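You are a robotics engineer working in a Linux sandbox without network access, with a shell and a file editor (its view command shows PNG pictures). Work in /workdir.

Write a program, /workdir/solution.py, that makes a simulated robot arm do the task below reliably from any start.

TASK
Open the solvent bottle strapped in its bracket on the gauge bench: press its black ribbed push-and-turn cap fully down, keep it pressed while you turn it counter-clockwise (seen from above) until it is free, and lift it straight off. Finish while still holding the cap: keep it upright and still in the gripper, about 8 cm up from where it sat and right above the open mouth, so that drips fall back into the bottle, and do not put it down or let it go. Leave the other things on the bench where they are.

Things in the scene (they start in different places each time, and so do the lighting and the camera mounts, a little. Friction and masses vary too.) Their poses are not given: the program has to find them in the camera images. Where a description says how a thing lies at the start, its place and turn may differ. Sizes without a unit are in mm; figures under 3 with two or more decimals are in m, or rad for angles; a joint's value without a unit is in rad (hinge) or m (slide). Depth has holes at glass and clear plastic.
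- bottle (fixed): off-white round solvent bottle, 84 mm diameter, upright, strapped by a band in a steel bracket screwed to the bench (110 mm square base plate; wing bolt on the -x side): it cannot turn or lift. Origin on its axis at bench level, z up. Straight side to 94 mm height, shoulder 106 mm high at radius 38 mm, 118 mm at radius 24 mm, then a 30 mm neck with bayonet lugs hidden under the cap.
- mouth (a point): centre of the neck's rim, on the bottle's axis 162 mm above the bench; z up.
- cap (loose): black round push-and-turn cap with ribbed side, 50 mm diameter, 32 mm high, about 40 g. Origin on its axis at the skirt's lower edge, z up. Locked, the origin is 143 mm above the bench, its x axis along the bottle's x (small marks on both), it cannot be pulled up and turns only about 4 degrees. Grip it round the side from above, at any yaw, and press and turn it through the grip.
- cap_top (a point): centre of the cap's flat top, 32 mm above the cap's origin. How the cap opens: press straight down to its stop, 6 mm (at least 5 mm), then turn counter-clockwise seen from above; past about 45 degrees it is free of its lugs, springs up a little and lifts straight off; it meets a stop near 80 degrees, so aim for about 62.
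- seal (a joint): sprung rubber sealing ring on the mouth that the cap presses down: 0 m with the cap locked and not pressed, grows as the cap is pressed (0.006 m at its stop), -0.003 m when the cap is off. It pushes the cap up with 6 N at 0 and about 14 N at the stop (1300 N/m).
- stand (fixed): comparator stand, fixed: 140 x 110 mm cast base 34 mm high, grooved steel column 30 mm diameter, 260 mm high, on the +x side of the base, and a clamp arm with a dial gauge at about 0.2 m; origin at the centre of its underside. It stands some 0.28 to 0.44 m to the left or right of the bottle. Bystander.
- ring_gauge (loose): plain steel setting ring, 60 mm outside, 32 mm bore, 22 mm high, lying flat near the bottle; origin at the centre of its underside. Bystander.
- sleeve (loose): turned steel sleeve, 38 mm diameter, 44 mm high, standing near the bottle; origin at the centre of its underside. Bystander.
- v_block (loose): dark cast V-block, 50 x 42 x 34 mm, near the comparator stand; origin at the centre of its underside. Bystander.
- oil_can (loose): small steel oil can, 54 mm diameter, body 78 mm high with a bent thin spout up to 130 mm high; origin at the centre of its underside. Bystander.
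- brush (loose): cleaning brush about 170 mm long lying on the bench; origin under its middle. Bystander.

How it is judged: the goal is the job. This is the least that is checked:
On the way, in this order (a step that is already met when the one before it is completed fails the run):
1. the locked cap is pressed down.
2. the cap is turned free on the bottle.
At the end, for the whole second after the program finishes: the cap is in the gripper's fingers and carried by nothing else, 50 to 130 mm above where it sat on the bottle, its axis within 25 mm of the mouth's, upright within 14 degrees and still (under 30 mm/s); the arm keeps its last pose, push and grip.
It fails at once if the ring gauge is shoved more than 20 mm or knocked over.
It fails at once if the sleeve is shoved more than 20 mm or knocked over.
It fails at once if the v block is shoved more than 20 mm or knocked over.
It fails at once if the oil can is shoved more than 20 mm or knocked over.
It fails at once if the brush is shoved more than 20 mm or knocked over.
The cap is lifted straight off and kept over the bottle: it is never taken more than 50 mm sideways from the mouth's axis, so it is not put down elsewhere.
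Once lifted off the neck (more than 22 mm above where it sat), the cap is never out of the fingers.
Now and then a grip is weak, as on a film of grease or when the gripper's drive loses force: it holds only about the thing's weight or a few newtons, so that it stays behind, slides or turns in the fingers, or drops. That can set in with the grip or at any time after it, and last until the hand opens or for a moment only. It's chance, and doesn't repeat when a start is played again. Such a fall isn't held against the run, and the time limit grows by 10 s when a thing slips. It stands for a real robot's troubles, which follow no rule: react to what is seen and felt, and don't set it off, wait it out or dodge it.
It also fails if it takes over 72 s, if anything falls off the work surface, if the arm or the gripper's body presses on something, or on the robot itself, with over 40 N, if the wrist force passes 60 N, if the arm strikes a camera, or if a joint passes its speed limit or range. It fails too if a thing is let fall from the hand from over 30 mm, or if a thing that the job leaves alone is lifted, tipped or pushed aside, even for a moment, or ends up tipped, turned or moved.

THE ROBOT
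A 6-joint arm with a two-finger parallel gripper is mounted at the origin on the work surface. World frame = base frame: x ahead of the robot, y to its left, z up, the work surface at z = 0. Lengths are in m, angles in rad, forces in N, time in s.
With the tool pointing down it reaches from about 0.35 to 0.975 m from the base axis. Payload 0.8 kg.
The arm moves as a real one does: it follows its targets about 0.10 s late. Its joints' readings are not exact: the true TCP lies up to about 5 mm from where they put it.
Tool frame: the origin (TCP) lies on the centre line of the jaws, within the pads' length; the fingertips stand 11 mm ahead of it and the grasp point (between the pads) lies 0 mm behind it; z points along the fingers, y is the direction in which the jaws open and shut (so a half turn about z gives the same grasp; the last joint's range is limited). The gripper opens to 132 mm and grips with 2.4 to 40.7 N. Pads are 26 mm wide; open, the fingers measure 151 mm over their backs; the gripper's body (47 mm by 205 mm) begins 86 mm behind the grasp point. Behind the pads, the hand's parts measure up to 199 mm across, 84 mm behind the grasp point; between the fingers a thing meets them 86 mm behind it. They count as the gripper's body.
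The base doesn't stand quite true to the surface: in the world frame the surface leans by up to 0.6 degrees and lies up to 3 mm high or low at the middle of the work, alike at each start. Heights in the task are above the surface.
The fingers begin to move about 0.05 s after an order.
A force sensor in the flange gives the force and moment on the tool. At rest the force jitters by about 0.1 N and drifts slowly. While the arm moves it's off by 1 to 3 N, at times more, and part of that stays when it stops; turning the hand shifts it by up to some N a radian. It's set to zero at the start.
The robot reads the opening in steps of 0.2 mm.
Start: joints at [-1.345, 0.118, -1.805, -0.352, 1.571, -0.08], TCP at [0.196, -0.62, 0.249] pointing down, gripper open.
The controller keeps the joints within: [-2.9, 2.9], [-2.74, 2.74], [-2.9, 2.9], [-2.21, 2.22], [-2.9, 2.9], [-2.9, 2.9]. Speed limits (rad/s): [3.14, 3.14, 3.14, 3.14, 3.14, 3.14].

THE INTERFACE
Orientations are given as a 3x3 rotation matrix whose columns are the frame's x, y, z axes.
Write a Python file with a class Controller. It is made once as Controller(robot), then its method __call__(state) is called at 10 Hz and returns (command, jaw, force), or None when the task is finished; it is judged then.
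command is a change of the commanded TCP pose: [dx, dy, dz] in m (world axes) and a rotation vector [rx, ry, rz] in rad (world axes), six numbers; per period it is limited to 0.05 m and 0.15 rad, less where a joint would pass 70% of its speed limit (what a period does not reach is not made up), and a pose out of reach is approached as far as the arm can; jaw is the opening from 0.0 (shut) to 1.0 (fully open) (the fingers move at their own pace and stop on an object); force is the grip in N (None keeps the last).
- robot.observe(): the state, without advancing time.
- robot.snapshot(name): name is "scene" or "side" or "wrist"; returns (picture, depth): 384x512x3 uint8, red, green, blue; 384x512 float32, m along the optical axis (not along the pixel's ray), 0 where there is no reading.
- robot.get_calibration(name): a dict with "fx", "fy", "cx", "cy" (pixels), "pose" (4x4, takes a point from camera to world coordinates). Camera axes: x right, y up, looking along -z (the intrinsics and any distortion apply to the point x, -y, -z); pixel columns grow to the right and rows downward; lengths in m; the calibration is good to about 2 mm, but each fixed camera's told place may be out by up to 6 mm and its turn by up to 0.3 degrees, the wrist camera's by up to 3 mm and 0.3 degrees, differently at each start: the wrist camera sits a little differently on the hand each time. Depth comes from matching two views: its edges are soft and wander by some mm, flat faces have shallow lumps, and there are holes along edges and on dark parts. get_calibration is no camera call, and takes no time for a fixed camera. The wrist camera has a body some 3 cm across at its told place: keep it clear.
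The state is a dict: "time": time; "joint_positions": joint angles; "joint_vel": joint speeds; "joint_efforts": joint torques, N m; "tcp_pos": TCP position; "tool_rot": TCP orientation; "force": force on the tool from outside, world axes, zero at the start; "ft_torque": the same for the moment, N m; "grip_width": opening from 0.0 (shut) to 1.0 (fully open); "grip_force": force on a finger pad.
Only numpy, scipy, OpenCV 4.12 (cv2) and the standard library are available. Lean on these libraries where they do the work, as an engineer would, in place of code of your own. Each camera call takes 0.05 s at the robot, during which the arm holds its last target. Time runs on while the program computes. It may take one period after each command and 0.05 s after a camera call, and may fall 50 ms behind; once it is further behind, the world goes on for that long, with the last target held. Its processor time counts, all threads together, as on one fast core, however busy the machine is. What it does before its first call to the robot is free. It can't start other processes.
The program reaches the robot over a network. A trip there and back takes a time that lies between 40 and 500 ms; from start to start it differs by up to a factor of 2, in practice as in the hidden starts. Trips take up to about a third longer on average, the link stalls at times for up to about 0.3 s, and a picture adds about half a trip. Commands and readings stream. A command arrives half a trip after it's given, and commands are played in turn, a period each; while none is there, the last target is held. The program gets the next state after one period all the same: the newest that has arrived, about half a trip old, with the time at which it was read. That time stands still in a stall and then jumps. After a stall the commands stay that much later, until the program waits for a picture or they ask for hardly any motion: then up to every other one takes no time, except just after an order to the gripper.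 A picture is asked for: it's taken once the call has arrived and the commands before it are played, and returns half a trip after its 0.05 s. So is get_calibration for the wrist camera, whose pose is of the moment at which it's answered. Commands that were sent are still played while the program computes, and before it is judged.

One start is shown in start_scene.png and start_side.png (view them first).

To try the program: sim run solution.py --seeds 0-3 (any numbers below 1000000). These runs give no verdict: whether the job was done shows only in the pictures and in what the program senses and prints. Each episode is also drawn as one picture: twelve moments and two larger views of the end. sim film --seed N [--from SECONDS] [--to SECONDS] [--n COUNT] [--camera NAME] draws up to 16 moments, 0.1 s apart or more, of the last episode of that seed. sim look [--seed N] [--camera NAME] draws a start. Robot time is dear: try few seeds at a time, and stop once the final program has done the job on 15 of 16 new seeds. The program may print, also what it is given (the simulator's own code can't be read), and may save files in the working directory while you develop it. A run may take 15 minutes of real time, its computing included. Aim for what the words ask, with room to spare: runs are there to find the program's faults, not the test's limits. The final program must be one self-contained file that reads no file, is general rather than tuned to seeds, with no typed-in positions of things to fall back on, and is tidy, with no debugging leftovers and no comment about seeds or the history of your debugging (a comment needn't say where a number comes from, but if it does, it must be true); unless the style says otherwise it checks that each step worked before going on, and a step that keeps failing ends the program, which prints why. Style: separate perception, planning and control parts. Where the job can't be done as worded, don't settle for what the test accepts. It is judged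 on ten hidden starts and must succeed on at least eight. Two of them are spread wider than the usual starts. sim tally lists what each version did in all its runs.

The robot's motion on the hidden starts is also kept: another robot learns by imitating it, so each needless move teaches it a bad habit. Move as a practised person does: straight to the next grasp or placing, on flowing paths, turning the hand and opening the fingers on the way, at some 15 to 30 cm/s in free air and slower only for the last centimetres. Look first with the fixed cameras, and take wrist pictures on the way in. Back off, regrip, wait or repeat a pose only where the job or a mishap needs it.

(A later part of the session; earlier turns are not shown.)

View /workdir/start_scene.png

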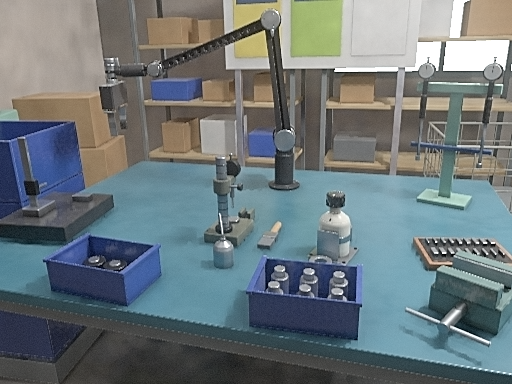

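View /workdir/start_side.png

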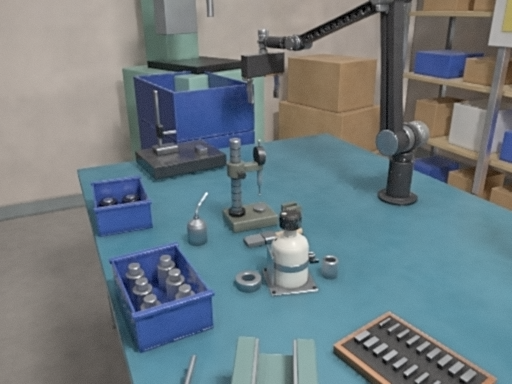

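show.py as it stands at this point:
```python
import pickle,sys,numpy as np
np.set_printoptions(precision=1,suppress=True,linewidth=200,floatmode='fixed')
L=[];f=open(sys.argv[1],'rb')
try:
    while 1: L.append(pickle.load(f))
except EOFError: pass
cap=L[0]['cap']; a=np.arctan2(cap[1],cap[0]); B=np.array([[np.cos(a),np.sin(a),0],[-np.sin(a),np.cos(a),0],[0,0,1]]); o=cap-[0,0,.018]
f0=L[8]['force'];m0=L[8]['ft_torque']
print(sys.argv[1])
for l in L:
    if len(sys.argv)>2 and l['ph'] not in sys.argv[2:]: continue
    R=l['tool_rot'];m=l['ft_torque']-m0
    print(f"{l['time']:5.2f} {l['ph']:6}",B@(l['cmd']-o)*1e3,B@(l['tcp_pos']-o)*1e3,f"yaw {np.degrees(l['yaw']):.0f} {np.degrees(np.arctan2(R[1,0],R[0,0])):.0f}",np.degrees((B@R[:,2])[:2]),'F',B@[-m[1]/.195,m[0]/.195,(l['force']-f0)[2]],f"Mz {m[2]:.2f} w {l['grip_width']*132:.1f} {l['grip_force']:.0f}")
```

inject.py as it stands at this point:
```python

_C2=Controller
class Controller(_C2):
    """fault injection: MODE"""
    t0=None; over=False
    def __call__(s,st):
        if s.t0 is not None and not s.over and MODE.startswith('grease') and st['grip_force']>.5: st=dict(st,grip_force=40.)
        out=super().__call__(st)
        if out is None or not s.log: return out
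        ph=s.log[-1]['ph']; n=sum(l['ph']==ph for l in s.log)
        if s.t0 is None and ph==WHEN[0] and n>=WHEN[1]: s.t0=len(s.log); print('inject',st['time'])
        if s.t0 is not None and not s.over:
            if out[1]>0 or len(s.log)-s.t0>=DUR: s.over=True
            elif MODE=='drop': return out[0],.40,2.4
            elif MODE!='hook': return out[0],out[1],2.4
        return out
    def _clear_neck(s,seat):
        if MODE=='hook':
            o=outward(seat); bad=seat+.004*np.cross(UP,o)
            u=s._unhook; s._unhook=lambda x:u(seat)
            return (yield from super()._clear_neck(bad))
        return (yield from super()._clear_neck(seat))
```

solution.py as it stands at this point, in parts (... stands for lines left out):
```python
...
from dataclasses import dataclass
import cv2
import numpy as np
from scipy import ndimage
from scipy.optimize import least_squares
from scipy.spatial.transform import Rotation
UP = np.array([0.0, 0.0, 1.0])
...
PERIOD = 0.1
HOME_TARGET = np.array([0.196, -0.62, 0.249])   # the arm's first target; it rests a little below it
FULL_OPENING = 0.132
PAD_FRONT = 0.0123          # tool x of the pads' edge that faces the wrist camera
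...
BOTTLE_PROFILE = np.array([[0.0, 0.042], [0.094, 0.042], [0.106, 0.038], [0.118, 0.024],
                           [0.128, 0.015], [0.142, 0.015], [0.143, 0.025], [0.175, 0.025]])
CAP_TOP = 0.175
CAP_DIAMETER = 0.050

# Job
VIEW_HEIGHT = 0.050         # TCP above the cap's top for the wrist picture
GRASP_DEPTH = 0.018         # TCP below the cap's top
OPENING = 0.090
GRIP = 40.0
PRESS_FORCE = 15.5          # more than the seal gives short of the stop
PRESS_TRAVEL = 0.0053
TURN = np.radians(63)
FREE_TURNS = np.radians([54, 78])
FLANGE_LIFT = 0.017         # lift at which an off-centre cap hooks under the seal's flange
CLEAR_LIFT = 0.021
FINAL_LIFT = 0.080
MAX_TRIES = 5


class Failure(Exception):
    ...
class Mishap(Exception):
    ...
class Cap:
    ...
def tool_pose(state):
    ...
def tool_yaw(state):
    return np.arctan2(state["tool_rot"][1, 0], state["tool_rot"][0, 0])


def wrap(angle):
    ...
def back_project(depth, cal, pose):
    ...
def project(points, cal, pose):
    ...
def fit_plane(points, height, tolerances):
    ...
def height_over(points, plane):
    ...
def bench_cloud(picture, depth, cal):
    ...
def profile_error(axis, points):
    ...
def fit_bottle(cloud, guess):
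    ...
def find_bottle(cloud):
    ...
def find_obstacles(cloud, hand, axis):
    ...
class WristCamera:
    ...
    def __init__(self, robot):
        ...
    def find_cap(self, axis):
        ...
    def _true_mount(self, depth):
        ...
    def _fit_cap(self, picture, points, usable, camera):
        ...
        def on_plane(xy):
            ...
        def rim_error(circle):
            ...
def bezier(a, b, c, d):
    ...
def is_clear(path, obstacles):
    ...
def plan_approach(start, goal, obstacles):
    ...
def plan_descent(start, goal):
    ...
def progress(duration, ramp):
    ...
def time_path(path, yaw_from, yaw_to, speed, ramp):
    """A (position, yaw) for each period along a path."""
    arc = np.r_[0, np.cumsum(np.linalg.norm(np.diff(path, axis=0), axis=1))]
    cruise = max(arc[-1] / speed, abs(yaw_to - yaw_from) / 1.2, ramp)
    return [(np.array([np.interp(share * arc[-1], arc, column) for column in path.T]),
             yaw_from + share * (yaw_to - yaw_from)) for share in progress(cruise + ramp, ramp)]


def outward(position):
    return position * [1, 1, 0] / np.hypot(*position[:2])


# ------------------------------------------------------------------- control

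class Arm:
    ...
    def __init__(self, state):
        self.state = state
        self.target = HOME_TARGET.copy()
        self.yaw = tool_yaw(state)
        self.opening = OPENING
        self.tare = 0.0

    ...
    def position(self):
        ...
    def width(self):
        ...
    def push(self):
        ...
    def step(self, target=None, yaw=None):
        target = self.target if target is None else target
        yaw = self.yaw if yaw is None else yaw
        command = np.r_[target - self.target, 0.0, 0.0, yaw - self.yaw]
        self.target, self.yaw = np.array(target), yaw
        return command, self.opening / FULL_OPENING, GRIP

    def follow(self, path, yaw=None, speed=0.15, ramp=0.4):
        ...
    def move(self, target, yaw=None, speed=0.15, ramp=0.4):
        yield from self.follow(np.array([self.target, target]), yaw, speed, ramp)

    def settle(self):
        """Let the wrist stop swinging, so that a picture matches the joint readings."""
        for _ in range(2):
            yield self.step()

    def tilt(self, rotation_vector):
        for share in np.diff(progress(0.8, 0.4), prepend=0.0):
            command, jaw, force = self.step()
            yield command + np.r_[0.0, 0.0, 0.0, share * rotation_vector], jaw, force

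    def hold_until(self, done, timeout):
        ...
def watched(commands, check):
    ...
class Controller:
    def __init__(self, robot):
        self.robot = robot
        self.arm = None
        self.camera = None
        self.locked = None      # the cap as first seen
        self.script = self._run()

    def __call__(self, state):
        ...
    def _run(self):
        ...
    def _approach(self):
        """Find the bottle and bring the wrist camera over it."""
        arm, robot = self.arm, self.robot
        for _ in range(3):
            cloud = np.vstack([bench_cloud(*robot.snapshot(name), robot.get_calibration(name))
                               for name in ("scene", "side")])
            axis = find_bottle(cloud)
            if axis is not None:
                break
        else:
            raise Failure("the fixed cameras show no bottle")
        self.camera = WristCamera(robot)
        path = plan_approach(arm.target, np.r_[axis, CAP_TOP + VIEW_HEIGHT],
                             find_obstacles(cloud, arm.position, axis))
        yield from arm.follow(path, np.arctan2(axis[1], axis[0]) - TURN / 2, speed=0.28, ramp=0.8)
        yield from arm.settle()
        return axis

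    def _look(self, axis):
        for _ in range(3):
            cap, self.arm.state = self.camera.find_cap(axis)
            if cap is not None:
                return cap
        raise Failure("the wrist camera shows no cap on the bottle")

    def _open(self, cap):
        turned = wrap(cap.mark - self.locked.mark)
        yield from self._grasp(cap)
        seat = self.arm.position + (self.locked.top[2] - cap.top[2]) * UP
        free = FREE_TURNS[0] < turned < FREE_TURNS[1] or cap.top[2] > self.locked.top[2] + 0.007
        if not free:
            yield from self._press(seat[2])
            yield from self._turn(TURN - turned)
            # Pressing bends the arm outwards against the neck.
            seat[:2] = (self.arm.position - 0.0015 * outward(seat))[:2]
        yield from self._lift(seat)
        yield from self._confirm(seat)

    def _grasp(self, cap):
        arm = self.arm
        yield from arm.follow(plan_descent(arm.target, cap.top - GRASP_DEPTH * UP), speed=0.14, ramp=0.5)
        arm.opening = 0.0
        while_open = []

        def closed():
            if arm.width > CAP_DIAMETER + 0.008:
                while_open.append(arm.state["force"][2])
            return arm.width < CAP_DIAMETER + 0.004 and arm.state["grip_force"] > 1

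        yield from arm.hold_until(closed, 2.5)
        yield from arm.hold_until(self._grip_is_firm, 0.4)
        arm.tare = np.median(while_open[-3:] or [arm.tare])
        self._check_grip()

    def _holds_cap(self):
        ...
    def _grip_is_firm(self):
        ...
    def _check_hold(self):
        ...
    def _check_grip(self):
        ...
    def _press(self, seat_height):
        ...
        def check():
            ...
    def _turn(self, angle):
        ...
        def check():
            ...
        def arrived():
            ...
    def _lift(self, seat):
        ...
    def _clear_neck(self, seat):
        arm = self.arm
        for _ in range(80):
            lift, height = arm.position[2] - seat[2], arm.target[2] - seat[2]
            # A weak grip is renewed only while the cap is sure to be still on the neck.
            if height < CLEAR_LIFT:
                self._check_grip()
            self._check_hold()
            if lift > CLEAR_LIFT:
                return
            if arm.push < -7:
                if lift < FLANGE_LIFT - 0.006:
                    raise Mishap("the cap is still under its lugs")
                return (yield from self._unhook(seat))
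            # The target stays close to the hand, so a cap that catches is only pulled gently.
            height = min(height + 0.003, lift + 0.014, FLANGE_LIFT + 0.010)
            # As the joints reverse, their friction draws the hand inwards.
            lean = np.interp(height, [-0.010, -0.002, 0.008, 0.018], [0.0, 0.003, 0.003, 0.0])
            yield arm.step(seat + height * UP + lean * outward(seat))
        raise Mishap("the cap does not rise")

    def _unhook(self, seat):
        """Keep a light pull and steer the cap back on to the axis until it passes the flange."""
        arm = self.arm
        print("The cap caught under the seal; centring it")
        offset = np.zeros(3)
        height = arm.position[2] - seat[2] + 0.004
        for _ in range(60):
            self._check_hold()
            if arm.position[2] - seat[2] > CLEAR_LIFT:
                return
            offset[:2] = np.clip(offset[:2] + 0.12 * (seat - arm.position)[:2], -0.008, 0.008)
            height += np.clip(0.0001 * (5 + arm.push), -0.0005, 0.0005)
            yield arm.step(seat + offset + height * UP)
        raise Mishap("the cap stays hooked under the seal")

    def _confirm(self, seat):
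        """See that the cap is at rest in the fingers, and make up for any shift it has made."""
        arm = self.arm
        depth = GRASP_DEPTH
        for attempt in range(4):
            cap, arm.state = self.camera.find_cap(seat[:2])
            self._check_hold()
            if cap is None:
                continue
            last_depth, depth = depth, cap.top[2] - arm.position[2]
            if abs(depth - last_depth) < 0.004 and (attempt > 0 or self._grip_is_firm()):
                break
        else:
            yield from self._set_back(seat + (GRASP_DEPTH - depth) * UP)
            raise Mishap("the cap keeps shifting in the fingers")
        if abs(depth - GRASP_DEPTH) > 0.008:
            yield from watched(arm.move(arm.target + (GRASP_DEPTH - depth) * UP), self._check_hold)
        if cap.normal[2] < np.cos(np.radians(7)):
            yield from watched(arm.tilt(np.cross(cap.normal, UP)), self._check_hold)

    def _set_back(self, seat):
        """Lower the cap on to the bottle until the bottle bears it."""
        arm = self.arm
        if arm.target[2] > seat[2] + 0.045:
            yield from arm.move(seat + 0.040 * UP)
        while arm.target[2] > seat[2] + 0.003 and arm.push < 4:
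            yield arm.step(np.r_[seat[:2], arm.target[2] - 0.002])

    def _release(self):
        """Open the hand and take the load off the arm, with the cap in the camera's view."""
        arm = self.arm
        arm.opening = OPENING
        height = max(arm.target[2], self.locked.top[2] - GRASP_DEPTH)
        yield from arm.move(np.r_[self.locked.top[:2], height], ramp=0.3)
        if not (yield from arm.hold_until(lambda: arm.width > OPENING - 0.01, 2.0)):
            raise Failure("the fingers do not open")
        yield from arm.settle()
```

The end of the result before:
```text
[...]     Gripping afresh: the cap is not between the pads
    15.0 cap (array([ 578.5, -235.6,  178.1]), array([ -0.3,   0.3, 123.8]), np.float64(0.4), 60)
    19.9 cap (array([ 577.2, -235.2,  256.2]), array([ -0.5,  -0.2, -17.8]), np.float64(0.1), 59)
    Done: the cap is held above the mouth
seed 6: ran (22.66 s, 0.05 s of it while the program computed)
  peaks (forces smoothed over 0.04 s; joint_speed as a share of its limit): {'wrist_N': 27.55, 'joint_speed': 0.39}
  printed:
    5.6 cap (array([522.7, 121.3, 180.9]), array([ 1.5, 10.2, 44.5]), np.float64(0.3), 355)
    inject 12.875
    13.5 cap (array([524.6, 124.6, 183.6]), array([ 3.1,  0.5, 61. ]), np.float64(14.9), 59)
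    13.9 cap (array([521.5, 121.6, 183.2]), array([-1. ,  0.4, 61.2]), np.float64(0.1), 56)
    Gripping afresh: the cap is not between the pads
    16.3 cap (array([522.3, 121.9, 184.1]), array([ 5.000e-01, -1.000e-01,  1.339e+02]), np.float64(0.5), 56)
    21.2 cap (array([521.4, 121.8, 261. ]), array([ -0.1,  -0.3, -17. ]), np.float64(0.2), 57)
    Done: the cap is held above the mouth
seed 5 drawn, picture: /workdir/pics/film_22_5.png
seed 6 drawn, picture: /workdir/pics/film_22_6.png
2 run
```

```bash
cd /workdir; python3 show.py data/L594* | tail -32; python3 - <<'E'
import pickle,glob,numpy as np
np.set_printoptions(precision=2,suppress=True)
f=open(glob.glob('/workdir/data/L594*')[0],'rb');L=[]
try:
    while 1:L.append(pickle.load(f))
except EOFError:pass
for l in L[-14:]:print(l['time'],l['joint_vel'],l['joint_efforts'],l['grip_force'])
E
sim film --seed 4 --from 10.0 --to 11.06 --n 12 --camera wrist
```

```text
 7.70 grasp  [0.0 0.0 0.0] [ 2.5 -3.0 46.7] yaw -11 -11 [ 0.4 -0.1] F [ 0.1 -0.1  0.6] Mz 0.00 w 90.1 0
 7.80 grasp  [0.0 0.0 0.0] [ 1.3 -1.8 31.4] yaw -11 -11 [ 0.2 -0.1] F [ 0.1 -0.1 -0.9] Mz 0.00 w 90.1 0
 7.90 grasp  [0.0 0.0 0.0] [ 0.2 -1.0 17.6] yaw -11 -11 [-0.0 -0.1] F [-0.0 -0.1 -0.2] Mz -0.01 w 90.1 0
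 8.01 grasp  [0.0 0.0 0.0] [-0.3 -0.5  7.2] yaw -11 -11 [-0.1 -0.1] F [ 0.1 -0.1 -0.3] Mz 0.00 w 90.1 0
 8.11 grasp  [0.0 0.0 0.0] [-0.3 -0.1  2.3] yaw -11 -11 [-0.1 -0.0] F [-0.0 -0.1 -0.8] Mz 0.01 w 90.1 0
 8.20 grasp  [0.0 0.0 0.0] [-0.1  0.1  1.0] yaw -11 -11 [ 0.0 -0.0] F [ 0.2 -0.1 -0.6] Mz -0.01 w 90.1 0
 8.28 grasp  [0.0 0.0 0.0] [0.2 0.3 1.1] yaw -11 -11 [ 0.1 -0.0] F [ 0.2 -0.0 -0.2] Mz 0.00 w 88.5 0
 8.38 grasp  [0.0 0.0 0.0] [0.2 0.3 1.0] yaw -11 -11 [ 0.1 -0.0] F [ 0.2 -0.0 -0.3] Mz -0.00 w 72.7 0
 8.51 press  [-0.0 -0.0 -0.4] [-0.3 -0.5  0.7] yaw -11 -11 [-0.0 -0.2] F [-0.9  0.1  0.3] Mz 0.00 w 49.8 40
 8.58 press  [-0.1 -0.1 -3.1] [-0.3 -0.5  0.7] yaw -11 -11 [-0.0 -0.2] F [-1.1  0.1  0.8] Mz 0.01 w 49.6 40
 8.68 press  [-0.2 -0.3 -6.1] [-0.3 -0.6  0.7] yaw -11 -11 [-0.0 -0.2] F [-1.5  0.0  0.9] Mz -0.00 w 49.6 40
 8.79 press  [-0.2 -0.4 -9.2] [-0.3 -0.5  0.7] yaw -11 -11 [-0.0 -0.2] F [-1.3 -0.0  0.7] Mz 0.00 w 49.6 40
 8.90 press  [ -0.3  -0.5 -11.8] [-0.3 -0.5  0.7] yaw -11 -11 [-0.0 -0.2] F [-1.4 -0.1  0.9] Mz 0.01 w 49.6 40
 9.00 press  [ -0.3  -0.5 -12.3] [-0.3 -0.5  0.7] yaw -11 -11 [-0.0 -0.2] F [-1.5 -0.2  0.8] Mz 0.00 w 49.6 40
 9.07 press  [ -0.3  -0.5 -12.7] [-0.3 -0.5  0.8] yaw -11 -11 [-0.0 -0.2] F [-1.6 -0.3  1.0] Mz 0.01 w 49.6 40
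 9.19 press  [ -0.3  -0.5 -13.1] [ 0.1 -0.5  0.7] yaw -11 -11 [ 0.1 -0.1] F [-3.3 -0.2  3.8] Mz 0.00 w 49.6 40
 9.29 press  [ -0.3  -0.5 -13.5] [ 0.7 -0.4 -0.1] yaw -11 -11 [ 0.2 -0.1] F [-6.3 -0.1  7.0] Mz -0.00 w 49.6 40
 9.31 press  [ -0.3  -0.5 -13.9] [ 0.7 -0.4 -0.5] yaw -11 -11 [ 0.2 -0.1] F [-6.4 -0.1  7.6] Mz 0.01 w 49.6 40
 9.39 press  [ -0.3  -0.5 -14.3] [ 0.8 -0.4 -2.2] yaw -11 -11 [ 0.3 -0.2] F [-8.6  0.1 10.0] Mz 0.00 w 49.6 40
 9.57 press  [ -0.3  -0.5 -14.7] [ 0.9 -0.4 -5.4] yaw -11 -11 [ 0.3 -0.3] F [-12.4   0.0  14.7] Mz 0.00 w 49.6 40
 9.69 turn   [ -0.3  -0.5 -14.7] [ 0.9 -0.4 -5.5] yaw -11 -11 [ 0.4 -0.3] F [-14.8   0.2  16.4] Mz -0.01 w 49.6 40
 9.76 turn   [ -0.3  -0.5 -14.7] [ 0.9 -0.4 -5.5] yaw -9 -11 [ 0.4 -0.3] F [-15.3   0.2  16.6] Mz 0.00 w 49.6 40
 9.85 turn   [ -0.3  -0.5 -14.7] [ 0.9 -0.4 -5.6] yaw -4 -11 [ 0.4 -0.3] F [-16.2   0.3  17.5] Mz 0.01 w 49.6 40
 9.99 turn   [ -0.3  -0.5 -14.7] [ 0.9 -0.4 -5.6] yaw 3 -11 [ 0.4 -0.3] F [-17.6   0.4  19.4] Mz -0.00 w 49.6 40
10.10 turn   [ -0.3  -0.5 -14.7] [ 1.0 -0.4 -5.6] yaw 10 -11 [ 0.5 -0.3] F [-18.7   0.5  20.1] Mz -0.01 w 49.6 40
10.20 turn   [ -0.3  -0.5 -14.7] [ 1.0 -0.4 -5.6] yaw 17 -11 [ 0.5 -0.3] F [-19.7   0.5  21.2] Mz -0.02 w 49.6 40
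10.24 turn   [ -0.3  -0.5 -14.7] [ 1.0 -0.4 -5.6] yaw 24 -11 [ 0.5 -0.3] F [-20.1   0.5  21.5] Mz -0.01 w 49.6 40
10.34 turn   [ -0.3  -0.5 -14.7] [ 1.0 -0.4 -5.6] yaw 31 -11 [ 0.5 -0.3] F [-20.3   0.5  21.7] Mz -0.01 w 49.6 40
10.46 release [ -0.3  -0.5 -14.3] [ 3.3 -1.7 -8.0] yaw 31 -10 [ 0.8 -0.2] F [ 0.2 -0.8  3.4] Mz -0.04 w 50.4 2
10.54 release [ -0.3  -0.4 -11.9] [ 3.4 -1.7 -9.5] yaw 31 -7 [0.9 1.1] F [1.7 0.9 2.1] Mz -0.10 w 50.4 2
10.64 release [-0.2 -0.3 -7.3] [  3.1  -1.4 -10.4] yaw 31 -1 [0.7 0.8] F [1.2 0.0 2.3] Mz -0.09 w 50.4 2
10.80 release [-0.1 -0.1 -2.8] [  1.4  -0.3 -12.3] yaw 31 10 [ 0.4 -0.0] F [-0.1 -0.6  1.6] Mz -0.09 w 50.2 2
9.3917 [ 0.01  0.03 -0.02 -0.06 -0.01 -0.01] [ 1.   -3.67  5.54 -2.99  0.18 -0.03] 39.9851568977283
9.575 [ 0.01  0.01 -0.01 -0.04 -0.01  0.  ] [ 0.87 -2.07  5.28 -3.18  0.15 -0.05] 39.98613333518506
9.6917 [ 0.   -0.    0.   -0.01 -0.    0.  ] [ 0.92 -0.84  5.07 -3.35  0.18 -0.1 ] 39.98648077573307
9.7583 [-0.  0.  0. -0. -0. -0.] [ 0.89 -0.6   5.05 -3.39  0.2  -0.09] 39.98625943141633
9.85 [-0.   -0.   -0.   -0.01 -0.   -0.  ] [ 0.93 -0.21  5.03 -3.46  0.19 -0.06] 39.98598151586975
9.9917 [ 0. -0. -0. -0.  0. -0.] [ 0.92  0.41  4.92 -3.57  0.19 -0.09] 40.0
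10.1 [ 0. -0. -0. -0. -0. -0.] [ 0.91  0.91  4.85 -3.62  0.21 -0.08] 40.0
10.2 [-0. -0. -0. -0. -0. -0.] [ 0.93  1.39  4.8  -3.72  0.22 -0.04] 40.0
10.2417 [ 0. -0. -0.  0. -0. -0.] [ 0.92  1.54  4.79 -3.73  0.2  -0.07] 40.0
10.3417 [-0.  0. -0. -0.  0. -0.] [ 0.92  1.54  4.8  -3.73  0.22 -0.09] 39.98762929508757
10.4583 [-0.11  0.01 -0.13 -0.24  0.31 -0.47] [ 0.9  -9.13  4.95 -2.01  0.21 -0.12] 2.40008543478325
10.5417 [-0.07  0.01 -0.02 -0.05  0.2  -0.72] [ 0.92 -7.06  5.21 -1.69 -0.12 -0.15] 2.381598458900953
10.6417 [ 0.06  0.01 -0.01  0.03 -0.14 -1.16] [ 0.93 -6.91  5.2  -1.71 -0.16 -0.17] 2.3878235992742702
10.8 [ 0.01  0.   -0.01  0.   -0.   -1.23] [ 0.92 -7.42  5.97 -1.68  0.   -0.21] 2.3980451593888574
picture: /workdir/pics/part_0_4.png
```

View /workdir/pics/part_0_4.png

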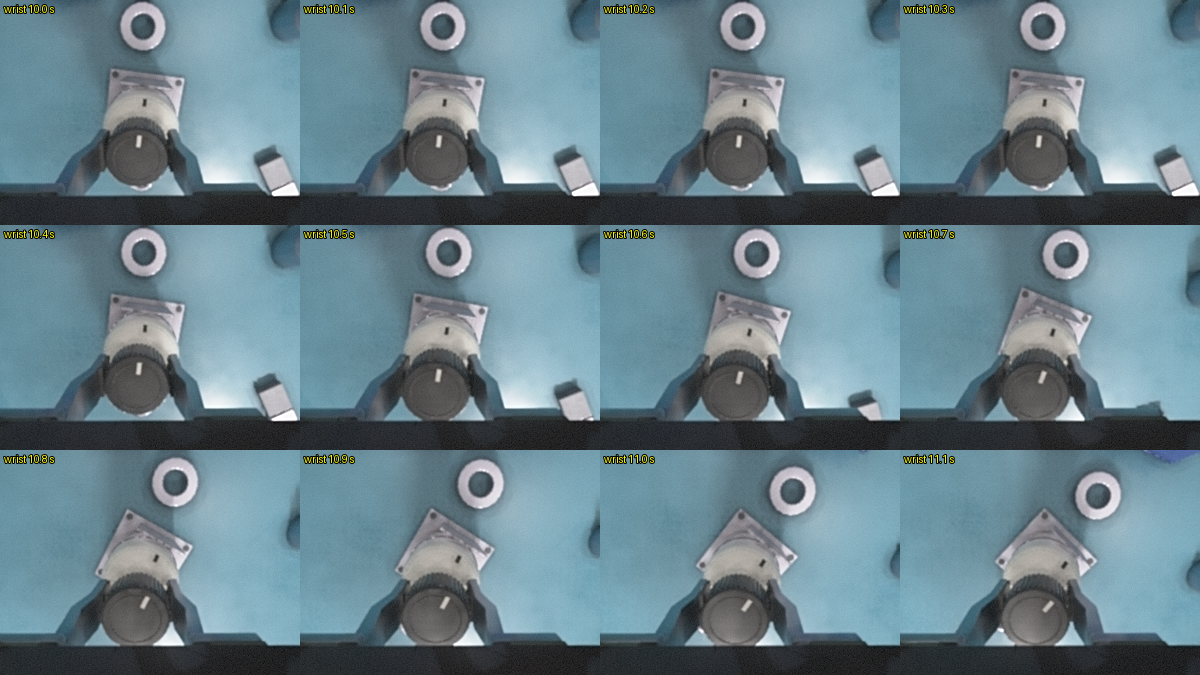

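```bash
cd /workdir; python3 - <<'E'
s=open('solution.py').read()
def rep(a,b):
    global s
    assert s.count(a)==1,a
    s=s.replace(a,b)
rep("abs(yaw_to - yaw_from) / 1.2","abs(yaw_to - yaw_from) / TURN_SPEED")
rep("FREE_TURNS =","TURN_SPEED = 1.0\nMAX_TWIST = np.radians(100)  # of the hand, from pointing away from the base\nFREE_TURNS =")
rep("GRIP = 40.0\n","GRIP = 40.0\nLIGHT_GRIP = 3.0\n")
rep("""        self.opening = OPENING
        self.tare""","""        self.opening = OPENING
        self.grip = GRIP
        self.tare""")
rep("self.opening / FULL_OPENING, GRIP","self.opening / FULL_OPENING, self.grip")
rep("""    def tilt(self""","""    def relax(self):
        \"\"\"Bring the target to where the hand is and ease the grip, so that nothing springs loose.\"\"\"
        yaw = self.yaw + wrap(tool_yaw(self.state) - self.yaw)
        poses = time_path(np.array([self.target, self.position]), self.yaw, yaw, 0.15, 0.3)
        for pose, self.grip in zip(poses, np.linspace(GRIP, LIGHT_GRIP, len(poses))):
            yield self.step(*pose)

    def tilt(self""")
rep("""                return (yield from self._unhook(seat))
""","""                yield from self._unhook(seat)
                continue
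""")
a=s.index("    def _unhook"); b=s.index("    def _confirm")
s=s[:a]+'''    def _unhook(self, seat):
        """Ease the load off a cap hooked under the seal until it slides back on to the axis."""
        arm = self.arm
        print("The cap caught under the seal; centring it")
        height, rate = arm.position[2] - seat[2] + 0.002, -0.0006
        for _ in range(80):
            self._check_hold()
            if not 0.008 < arm.position[2] - seat[2] < CLEAR_LIFT + 0.001:
                return
            if abs(arm.push) > 3:
                rate = np.copysign(rate, arm.push)
            height += rate
            yield arm.step(seat + 0.4 * (seat - arm.position) * [1, 1, 0] + height * UP)
        raise Mishap("the cap stays hooked under the seal")

'''+s[b:]
a=s.index("    def _release")
s=s[:a]+'''    def _release(self):
        """Unload the arm, open the hand and bring the cap into the camera's view."""
        arm = self.arm
        if arm.width > CAP_DIAMETER / 2:
            yield from arm.settle()
            self.robot.get_calibration("wrist")     # answers once the commands under way are played
            arm.state = self.robot.observe()
            yield from arm.relax()
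        arm.opening = OPENING
        yield arm.step()
        height = max(arm.target[2], self.locked.top[2] - GRASP_DEPTH)
        yield from arm.move(np.r_[self.locked.top[:2], height], ramp=0.3)
        if not (yield from arm.hold_until(lambda: arm.width > OPENING - 0.01, 2.0)):
            raise Failure("the fingers do not open")
        yield from arm.settle()
'''
a=s.index("    def _open"); b=s.index("        while_open = []")
s=s[:a]+'''    def _open(self, cap):
        """One try at the job, from however far the cap has been turned."""
        arm = self.arm
        turned = wrap(cap.mark - self.locked.mark)
        raised = cap.top[2] - self.locked.top[2]
        perched = raised > 0.007
        to_turn = 0.0 if perched or FREE_TURNS[0] < turned < FREE_TURNS[1] else TURN - turned
        yield from self._grasp(cap, min(arm.yaw, bearing(cap.top) + MAX_TWIST - to_turn))
        seat_height = arm.position[2] - raised
        if to_turn:
            yield from self._press(seat_height)
            yield from self._turn(to_turn)
            # Pressing bends the arm outwards against the neck.
            self.felt_axis = (arm.position - 0.0015 * outward(arm.position))[:2]
        elif not perched or self.felt_axis is None:
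            self.felt_axis = arm.position[:2]
        seat = np.r_[self.felt_axis, seat_height]
        yield from self._lift(seat)
        yield from self._confirm(seat)

    def _grasp(self, cap, yaw):
        arm = self.arm
        yield from arm.follow(plan_descent(arm.target, cap.top - GRASP_DEPTH * UP), yaw, speed=0.14, ramp=0.5)
        arm.opening, arm.grip = 0.0, GRIP
'''+s[b:]
rep("""# the cap as first seen
""","""# the cap as first seen
        self.felt_axis = None   # the TCP's (x, y) with the gripped cap centred on the neck
""")
rep("np.arctan2(axis[1], axis[0]) - TURN / 2","bearing(axis) - TURN / 2")
rep("def outward(","def bearing(position):\n    return np.arctan2(position[1], position[0])\n\n\ndef outward(")
rep("""    return np.arctan2(state["tool_rot"][1, 0], state["tool_rot"][0, 0])""","""    return np.arctan2(state["tool_rot"][1, 0], state["tool_rot"][0, 0])""")
open('solution.py','w').write(s)
s=open('inject.py').read()
s=s[:s.index("        if MODE=='hook':")]+'''        if MODE=='hook' and not s.over:
            s.over=True; o=outward(seat); d=DUR[0]*o+DUR[1]*np.cross(UP,o); good=seat.copy(); seat+=d; u=s._unhook
            def fix(x): seat[:]=good; return u(seat)
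            s._unhook=fix
        return (yield from super()._clear_neck(seat))
'''
s=s.replace("if s.t0 is not None and not s.over and MODE.startswith('grease') and st['grip_force']>.5","if s.t0 is not None and len(s.log)-s.t0<20 and MODE=='grease' and st['grip_force']>.5")
open('inject.py','w').write(s)
E
mk(){ (echo "MODE,WHEN,DUR=$2"; cat solution.py devtail.py inject.py) > $1; }
mk i1.py "'hook',('x',0),(0,.004)"; mk i2.py "'grease',('turn',3),4"; mk i3.py "'drop',('confirm',0),4"
rm data/L*; sim run i1.py --seeds 3;  python3 show.py data/L* unhook | cut -c1-110| awk 'NR%2'; rm data/L*; sim run i2.py --seeds 4;  python3 show.py data/L* turn release| cut -c1-130
```

```text
seed 3: stopped at 21.17 s: the force at the wrist passed 60 N (21.17 s, 0.05 s of it while the program computed)
  peaks (forces smoothed over 0.04 s; joint_speed as a share of its limit): {'wrist_N': 60.44, 'joint_speed': 0.36}
  printed:
    5.5 cap (array([ 463. , -126.5,  178.1]), array([ 4.2, -0.3, 47.5]), np.float64(1.3), 10)
    The cap caught under the seal; centring it
seed 3 drawn, picture: /workdir/pics/film_23_3.png
1 run
data/L463_-126.pkl
12.88 unhook [ 0.0 -4.2 18.4] [-4.1  2.9 17.9] yaw 16 17 [-0.6  0.0] F [ 13.3  -4.2 -17.1] Mz 0.15 w 49.6 40
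13.06 unhook [ 0.3 -4.1 17.2] [-4.8  2.5 18.3] yaw 16 17 [-0.8 -0.0] F [ 18.0  -4.7 -22.2] Mz 0.20 w 49.6 40
13.24 unhook [ 0.4 -4.0 16.0] [-4.8  2.4 18.3] yaw 16 17 [-0.9 -0.0] F [ 18.2  -4.7 -22.2] Mz 0.19 w 49.6 40
13.47 unhook [ 0.1 -4.0 14.8] [-4.3  2.4 17.9] yaw 16 17 [-0.8  0.7] F [ 1.4 -1.2 -8.7] Mz 0.03 w 49.6 40
13.66 unhook [-0.4 -4.1 13.6] [-2.8  2.7 17.6] yaw 16 16 [-0.4  0.9] F [-3.7  0.5 -6.6] Mz -0.03 w 49.6 40
13.86 unhook [-1.3 -4.2 12.4] [-0.8  2.9 17.6] yaw 16 17 [-0.1  0.5] F [-5.2  0.5 -5.3] Mz -0.04 w 49.6 40
14.07 unhook [-2.2 -4.0 11.2] [ 1.6  2.4 17.6] yaw 16 17 [0.3 0.8] F [-0.2  0.9 -8.2] Mz -0.02 w 49.6 40
14.30 unhook [-2.4 -3.6 10.0] [ 2.2  1.3 17.3] yaw 16 17 [0.5 0.9] F [-0.3  3.0 -6.5] Mz -0.06 w 49.6 40
14.47 unhook [-2.4 -1.0  8.8] [ 2.0 -5.3 17.4] yaw 16 17 [ 0.5 -0.3] F [-0.4  1.3 -2.9] Mz -0.01 w 49.6 40
14.69 unhook [-2.0  0.3  7.6] [ 1.1 -8.4 16.3] yaw 16 16 [ 0.5 -0.7] F [ 0.2 -0.0 -0.4] Mz 0.01 w 49.6 40
14.85 unhook [-2.0  0.3  7.6] [ 1.1 -8.3 16.2] yaw 16 16 [ 0.6 -0.6] F [-0.9  0.1  3.6] Mz -0.00 w 49.6 40
14.93 unhook [-2.0  0.3  8.8] [ 1.2 -8.4 16.1] yaw 16 17 [ 0.7 -0.4] F [-1.3  0.2  5.2] Mz 0.01 w 49.6 40
15.28 unhook [-2.3  0.2 10.0] [ 1.9 -8.2 16.1] yaw 16 16 [ 1.0 -0.3] F [-2.1  0.2  6.7] Mz 0.02 w 49.6 40
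15.41 unhook [-2.6  0.1 11.2] [ 2.5 -7.9 16.1] yaw 16 16 [ 1.1 -0.3] F [-2.6  0.4  7.7] Mz 0.02 w 49.6 40
15.64 unhook [-2.7  0.1 12.4] [ 2.8 -7.8 16.1] yaw 16 16 [ 1.1 -0.3] F [-2.6  0.4  7.6] Mz 0.02 w 49.6 40
15.91 unhook [-2.7  0.1 13.6] [ 2.8 -7.8 16.1] yaw 16 16 [ 1.1 -0.3] F [-0.9  0.2  6.9] Mz -0.01 w 49.6 40
16.12 unhook [-2.6  0.1 14.8] [ 2.5 -7.8 16.1] yaw 16 16 [ 1.0 -0.3] F [ 0.6 -0.0  6.2] Mz -0.00 w 49.6 40
16.32 unhook [-2.2 -0.0 16.0] [ 1.5 -7.6 16.1] yaw 16 16 [ 0.9 -0.2] F [ 0.8 -0.0  6.0] Mz -0.02 w 49.6 40
16.52 unhook [-1.8 -0.1 17.2] [ 0.6 -7.3 16.0] yaw 16 16 [ 0.7 -0.2] F [ 0.9 -0.0  5.2] Mz -0.02 w 49.6 40
16.66 unhook [-1.5 -0.2 18.4] [-0.1 -7.1 16.0] yaw 16 16 [ 0.6 -0.1] F [ 0.9 -0.1  4.8] Mz -0.01 w 49.6 40
16.89 unhook [-1.2 -0.3 19.6] [-0.9 -6.8 15.9] yaw 16 16 [ 0.5 -0.1] F [ 1.1 -0.1  3.9] Mz -0.02 w 49.6 40
17.11 unhook [-1.0 -0.4 20.8] [-1.5 -6.6 15.9] yaw 16 16 [ 0.4 -0.0] F [ 1.4 -0.1  4.7] Mz -0.01 w 49.6 40
17.30 unhook [-0.7 -0.5 22.0] [-2.2 -6.3 15.9] yaw 16 16 [0.1 0.0] F [ 1.6 -0.2  3.5] Mz -0.02 w 49.6 40
17.46 unhook [-0.3 -0.9 23.2] [-3.3 -5.5 16.3] yaw 16 16 [-0.2 -0.4] F [ 1.1 -0.1  2.2] Mz -0.02 w 49.6 40
17.69 unhook [ 0.1 -2.4 24.4] [-4.1 -1.6 16.5] yaw 16 16 [-0.5 -0.2] F [ 0.2 -0.4  0.8] Mz -0.01 w 49.6 40
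17.91 unhook [ 0.1 -3.3 25.6] [-4.3  0.7 17.2] yaw 16 17 [-0.6  0.1] F [ 0.1  0.0 -3.2] Mz 0.00 w 49.6 40
18.08 unhook [ 0.2 -3.3 24.4] [-4.5  0.6 17.5] yaw 16 17 [-0.7  0.1] F [ 0.7 -0.1 -5.7] Mz 0.01 w 49.6 40
18.26 unhook [ 0.2 -3.3 23.2] [-4.5  0.6 17.7] yaw 16 17 [-0.8  0.2] F [ 2.0 -0.2 -9.5] Mz 0.01 w 49.6 40
18.49 unhook [ 0.2 -3.3 22.0] [-4.6  0.7 18.1] yaw 16 17 [-0.8  0.5] F [  3.6  -0.3 -14.3] Mz 0.02 w 49.6 40
18.70 unhook [ 0.3 -3.3 20.8] [-4.7  0.6 18.3] yaw 16 17 [-0.8  0.7] F [  5.5   0.2 -17.0] Mz 0.03 w 49.6 40
18.88 unhook [ 0.3 -3.3 19.6] [-4.7  0.6 18.4] yaw 16 17 [-0.8  0.7] F [  5.5   0.2 -17.0] Mz 0.04 w 49.6 40
19.05 unhook [ 0.3 -3.3 18.4] [-4.7  0.6 18.3] yaw 16 17 [-0.8  0.7] F [  5.0   0.3 -16.7] Mz 0.03 w 49.6 40
19.25 unhook [ 0.2 -3.3 17.2] [-4.6  0.6 18.3] yaw 16 17 [-0.7  0.7] F [  2.7   0.7 -15.6] Mz 0.02 w 49.6 40
19.51 unhook [ 0.1 -3.3 16.0] [-4.3  0.6 18.2] yaw 16 17 [-0.6  0.2] F [ -1.9   0.9 -14.5] Mz -0.01 w 49.6 40
19.68 unhook [-0.1 -3.3 14.8] [-3.7  0.7 17.9] yaw 16 16 [-0.6  0.2] F [-5.5  1.6 -9.7] Mz -0.03 w 49.6 40
19.90 unhook [-1.1 -3.1 13.6] [-1.3  0.0 18.2] yaw 16 16 [-0.2  0.5] F [-4.3  2.5 -7.7] Mz -0.02 w 49.6 40
seed 4: ran (24.66 s, 0.05 s of it while the program computed)
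  peaks (forces smoothed over 0.04 s; joint_speed as a share of its limit): {'wrist_N': 31.69, 'joint_speed': 0.82}
  printed:
    6.7 cap (array([594.5, 221.9, 176.1]), array([ 2.5, -3.7, 49.4]), np.float64(0.5), 340)
    inject 9.85
    Gripping afresh: the cap slipped while turning
    13.4 cap (array([593.4, 221.4, 177. ]), array([ -0.8,   1.2, -18.6]), np.float64(0.3), 339)
    23.2 cap (array([593.3, 222.6, 256.8]), array([ -0.5,  -0.2, -16. ]), np.float64(0.3), 43)
    Done: the cap is held above the mouth
seed 4 drawn, picture: /workdir/pics/film_24_4.png
1 run
data/L594_221.pkl
 9.69 turn   [ -0.3  -0.5 -14.7] [ 0.9 -0.4 -5.5] yaw -11 -11 [ 0.4 -0.3] F [-14.8   0.2  16.4] Mz -0.01 w 49.6 40
 9.76 turn   [ -0.3  -0.5 -14.7] [ 0.9 -0.4 -5.5] yaw -9 -11 [ 0.4 -0.3] F [-15.3   0.2  16.6] Mz 0.00 w 49.6 40
 9.85 turn   [ -0.3  -0.5 -14.7] [ 0.9 -0.4 -5.6] yaw -5 -11 [ 0.4 -0.3] F [-16.2   0.3  17.5] Mz 0.01 w 49.6 40
 9.99 turn   [ -0.3  -0.5 -14.7] [ 0.9 -0.4 -5.6] yaw 0 -11 [ 0.4 -0.3] F [-17.6   0.4  19.4] Mz -0.00 w 49.6 40
10.10 turn   [ -0.3  -0.5 -14.7] [ 1.0 -0.4 -5.6] yaw 6 -11 [ 0.5 -0.3] F [-18.7   0.5  20.1] Mz -0.01 w 49.6 40
10.20 turn   [ -0.3  -0.5 -14.7] [ 1.0 -0.4 -5.6] yaw 12 -11 [ 0.5 -0.3] F [-19.7   0.5  21.2] Mz -0.02 w 49.6 40
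10.24 turn   [ -0.3  -0.5 -14.7] [ 1.0 -0.4 -5.6] yaw 17 -11 [ 0.5 -0.3] F [-20.1   0.5  21.5] Mz -0.01 w 49.6 40
10.34 turn   [ -0.3  -0.5 -14.7] [ 1.0 -0.4 -5.6] yaw 23 -11 [ 0.5 -0.3] F [-20.3   0.5  21.7] Mz -0.01 w 49.6 40
10.46 release [ -0.3  -0.5 -14.7] [ 3.3 -1.7 -8.1] yaw 23 -10 [ 0.8 -0.2] F [ 0.2 -0.7  3.4] Mz -0.01 w 50.4 40
10.54 release [ -0.3  -0.5 -14.7] [ 3.4 -1.7 -9.5] yaw 23 -8 [0.9 1.1] F [1.2 1.0 2.6] Mz -0.09 w 50.4 40
10.64 release [ -0.2  -0.5 -14.6] [  3.2  -1.5 -10.3] yaw 23 -3 [0.7 0.8] F [1.1 0.0 2.3] Mz -0.09 w 50.4 40
11.30 release [  0.3  -0.4 -14.2] [  3.0   0.0 -12.2] yaw 22 20 [0.6 1.3] F [ 5.1  1.0 -1.4] Mz -1.45 w 49.4 40
11.40 release [  1.3  -0.2 -13.4] [  3.0  -0.0 -12.2] yaw 21 20 [0.7 1.3] F [ 5.4  1.0 -1.3] Mz -1.46 w 49.4 40
11.51 release [  2.3  -0.1 -12.7] [  3.0  -0.0 -12.2] yaw 20 20 [0.6 1.3] F [ 5.2  1.0 -1.2] Mz -1.46 w 49.4 40
11.60 release [  2.9   0.0 -12.3] [  3.0  -0.0 -12.2] yaw 20 20 [0.7 1.3] F [ 5.4  1.0 -1.3] Mz -1.46 w 49.4 40
11.70 release [  3.0   0.1 -12.2] [  3.0  -0.0 -12.1] yaw 20 20 [0.7 1.3] F [ 5.2  1.0 -1.5] Mz -1.46 w 49.4 40
11.78 release [  3.0   0.1 -12.2] [  2.9   0.0 -12.1] yaw 20 21 [0.6 1.2] F [ 5.0  0.8 -1.3] Mz -1.03 w 49.6 40
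11.89 release [  2.9   0.1 -11.9] [  3.1   0.1 -12.1] yaw 20 21 [0.7 1.0] F [4.6 0.6 0.1] Mz -0.69 w 49.6 40
11.99 release [ 2.4  0.0 -9.9] [  3.1   0.0 -12.1] yaw 20 21 [0.6 0.9] F [5.5 0.9 0.6] Mz -0.57 w 49.8 40
12.11 release [ 1.5  0.0 -6.1] [  2.8  -0.0 -12.2] yaw 20 20 [0.4 0.6] F [5.3 0.6 1.1] Mz -0.22 w 50.0 40
12.20 release [ 0.6  0.0 -2.3] [  2.1  -0.1 -12.5] yaw 20 20 [0.1 0.1] F [3.8 0.1 1.6] Mz 0.03 w 50.4 40
12.30 release [ 0.1  0.0 -0.3] [  0.6   0.1 -13.5] yaw 20 20 [-0.3 -0.2] F [ 0.4 -0.1 -0.3] Mz 0.03 w 51.7 0
12.38 release [0.0 0.0 0.0] [ -3.0   0.7 -18.6] yaw 20 20 [-1.0 -0.1] F [ 0.3 -0.0 -0.4] Mz 0.03 w 64.6 0
12.49 release [0.0 0.0 0.0] [  0.5   1.1 -14.5] yaw 20 20 [-0.4 -0.0] F [ 0.6 -0.1  0.1] Mz 0.03 w 84.5 0
12.59 release [0.0 0.0 0.0] [ -1.4   1.2 -16.9] yaw 20 20 [-0.8 -0.0] F [ 0.2 -0.1 -1.2] Mz 0.03 w 89.3 0
17.28 turn   [ -0.5  -0.0 -17.4] [ 1.1 -0.0 -3.8] yaw 20 20 [ 0.7 -0.7] F [-13.3   0.7  16.2] Mz -0.00 w 49.6 40
17.38 turn   [ -0.5  -0.0 -17.4] [ 1.1 -0.0 -3.8] yaw 22 20 [ 0.8 -0.7] F [-14.4   0.8  17.1] Mz -0.00 w 49.6 40
17.51 turn   [ -0.5  -0.0 -17.4] [ 1.1 -0.0 -3.8] yaw 26 20 [ 0.8 -0.7] F [-15.6   0.8  18.4] Mz -0.00 w 49.6 40
17.62 turn   [ -0.5  -0.0 -17.4] [ 1.1 -0.0 -3.9] yaw 31 20 [ 0.8 -0.7] F [-16.7   0.9  19.3] Mz -0.01 w 49.6 40
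17.72 turn   [ -0.5  -0.0 -17.4] [ 1.1 -0.0 -3.9] yaw 37 20 [ 0.8 -0.7] F [-17.7   1.0  20.5] Mz -0.02 w 49.6 40
17.79 turn   [ -0.5  -0.0 -17.4] [ 1.1 -0.0 -3.9] yaw 43 20 [ 0.8 -0.8] F [-18.4   1.0  20.9] Mz -0.02 w 49.6 40
17.88 turn   [ -0.5  -0.0 -17.4] [ 1.1 -0.0 -3.9] yaw 49 20 [ 0.8 -0.7] F [-18.3   1.0  20.5] Mz -0.04 w 49.6 40
17.98 turn   [ -0.5  -0.0 -17.4] [ 1.2 -0.1 -3.9] yaw 55 20 [ 0.8 -0.7] F [-18.1   1.0  20.4] Mz -0.12 w 49.6 40
18.08 turn   [ -0.5  -0.0 -17.4] [ 1.4 -0.3 -3.9] yaw 61 23 [ 0.9 -0.8] F [-16.5   0.7  19.6] Mz -0.13 w 49.6 40
18.18 turn   [ -0.5  -0.0 -17.4] [ 1.5 -0.4 -3.9] yaw 66 27 [ 0.9 -0.8] F [-17.2   0.9  20.2] Mz -0.19 w 49.6 40
18.26 turn   [ -0.5  -0.0 -17.4] [ 1.5 -0.2 -3.9] yaw 72 31 [ 0.9 -0.7] F [-17.6   1.1  18.7] Mz -0.17 w 49.6 40
18.32 turn   [ -0.5  -0.0 -17.4] [ 1.4 -0.0 -3.9] yaw 78 35 [ 0.9 -0.7] F [-17.7   1.2  19.8] Mz -0.17 w 49.6 40
18.41 turn   [ -0.5  -0.0 -17.4] [ 1.5  0.1 -3.9] yaw 82 40 [ 0.9 -0.7] F [-17.4   1.2  21.3] Mz -0.14 w 49.6 40
18.62 turn   [ -0.5  -0.0 -17.4] [ 1.5  0.5 -3.9] yaw 84 52 [ 0.9 -0.6] F [-17.8   1.6  20.4] Mz -0.21 w 49.6 40
18.71 turn   [ -0.5  -0.0 -17.4] [ 1.3  0.7 -3.9] yaw 84 57 [ 0.9 -0.6] F [-18.7   1.7  21.3] Mz -0.17 w 49.6 40
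18.81 turn   [ -0.5  -0.0 -17.4] [ 1.3  0.9 -4.0] yaw 84 63 [ 0.9 -0.5] F [-18.9   1.7  20.4] Mz -0.18 w 49.6 40
18.91 turn   [ -0.5  -0.0 -17.4] [ 1.4  0.8 -3.9] yaw 84 69 [ 0.9 -0.5] F [-18.5   1.7  21.8] Mz -0.19 w 49.6 40
19.00 turn   [ -0.5  -0.0 -17.4] [ 1.3  0.9 -4.0] yaw 84 74 [ 0.8 -0.5] F [-19.4   1.8  22.9] Mz -0.21 w 49.6 40
19.10 turn   [ -0.5  -0.0 -17.4] [ 1.2  1.1 -4.0] yaw 84 78 [ 0.8 -0.5] F [-20.3   2.0  22.3] Mz -0.20 w 49.6 40
```

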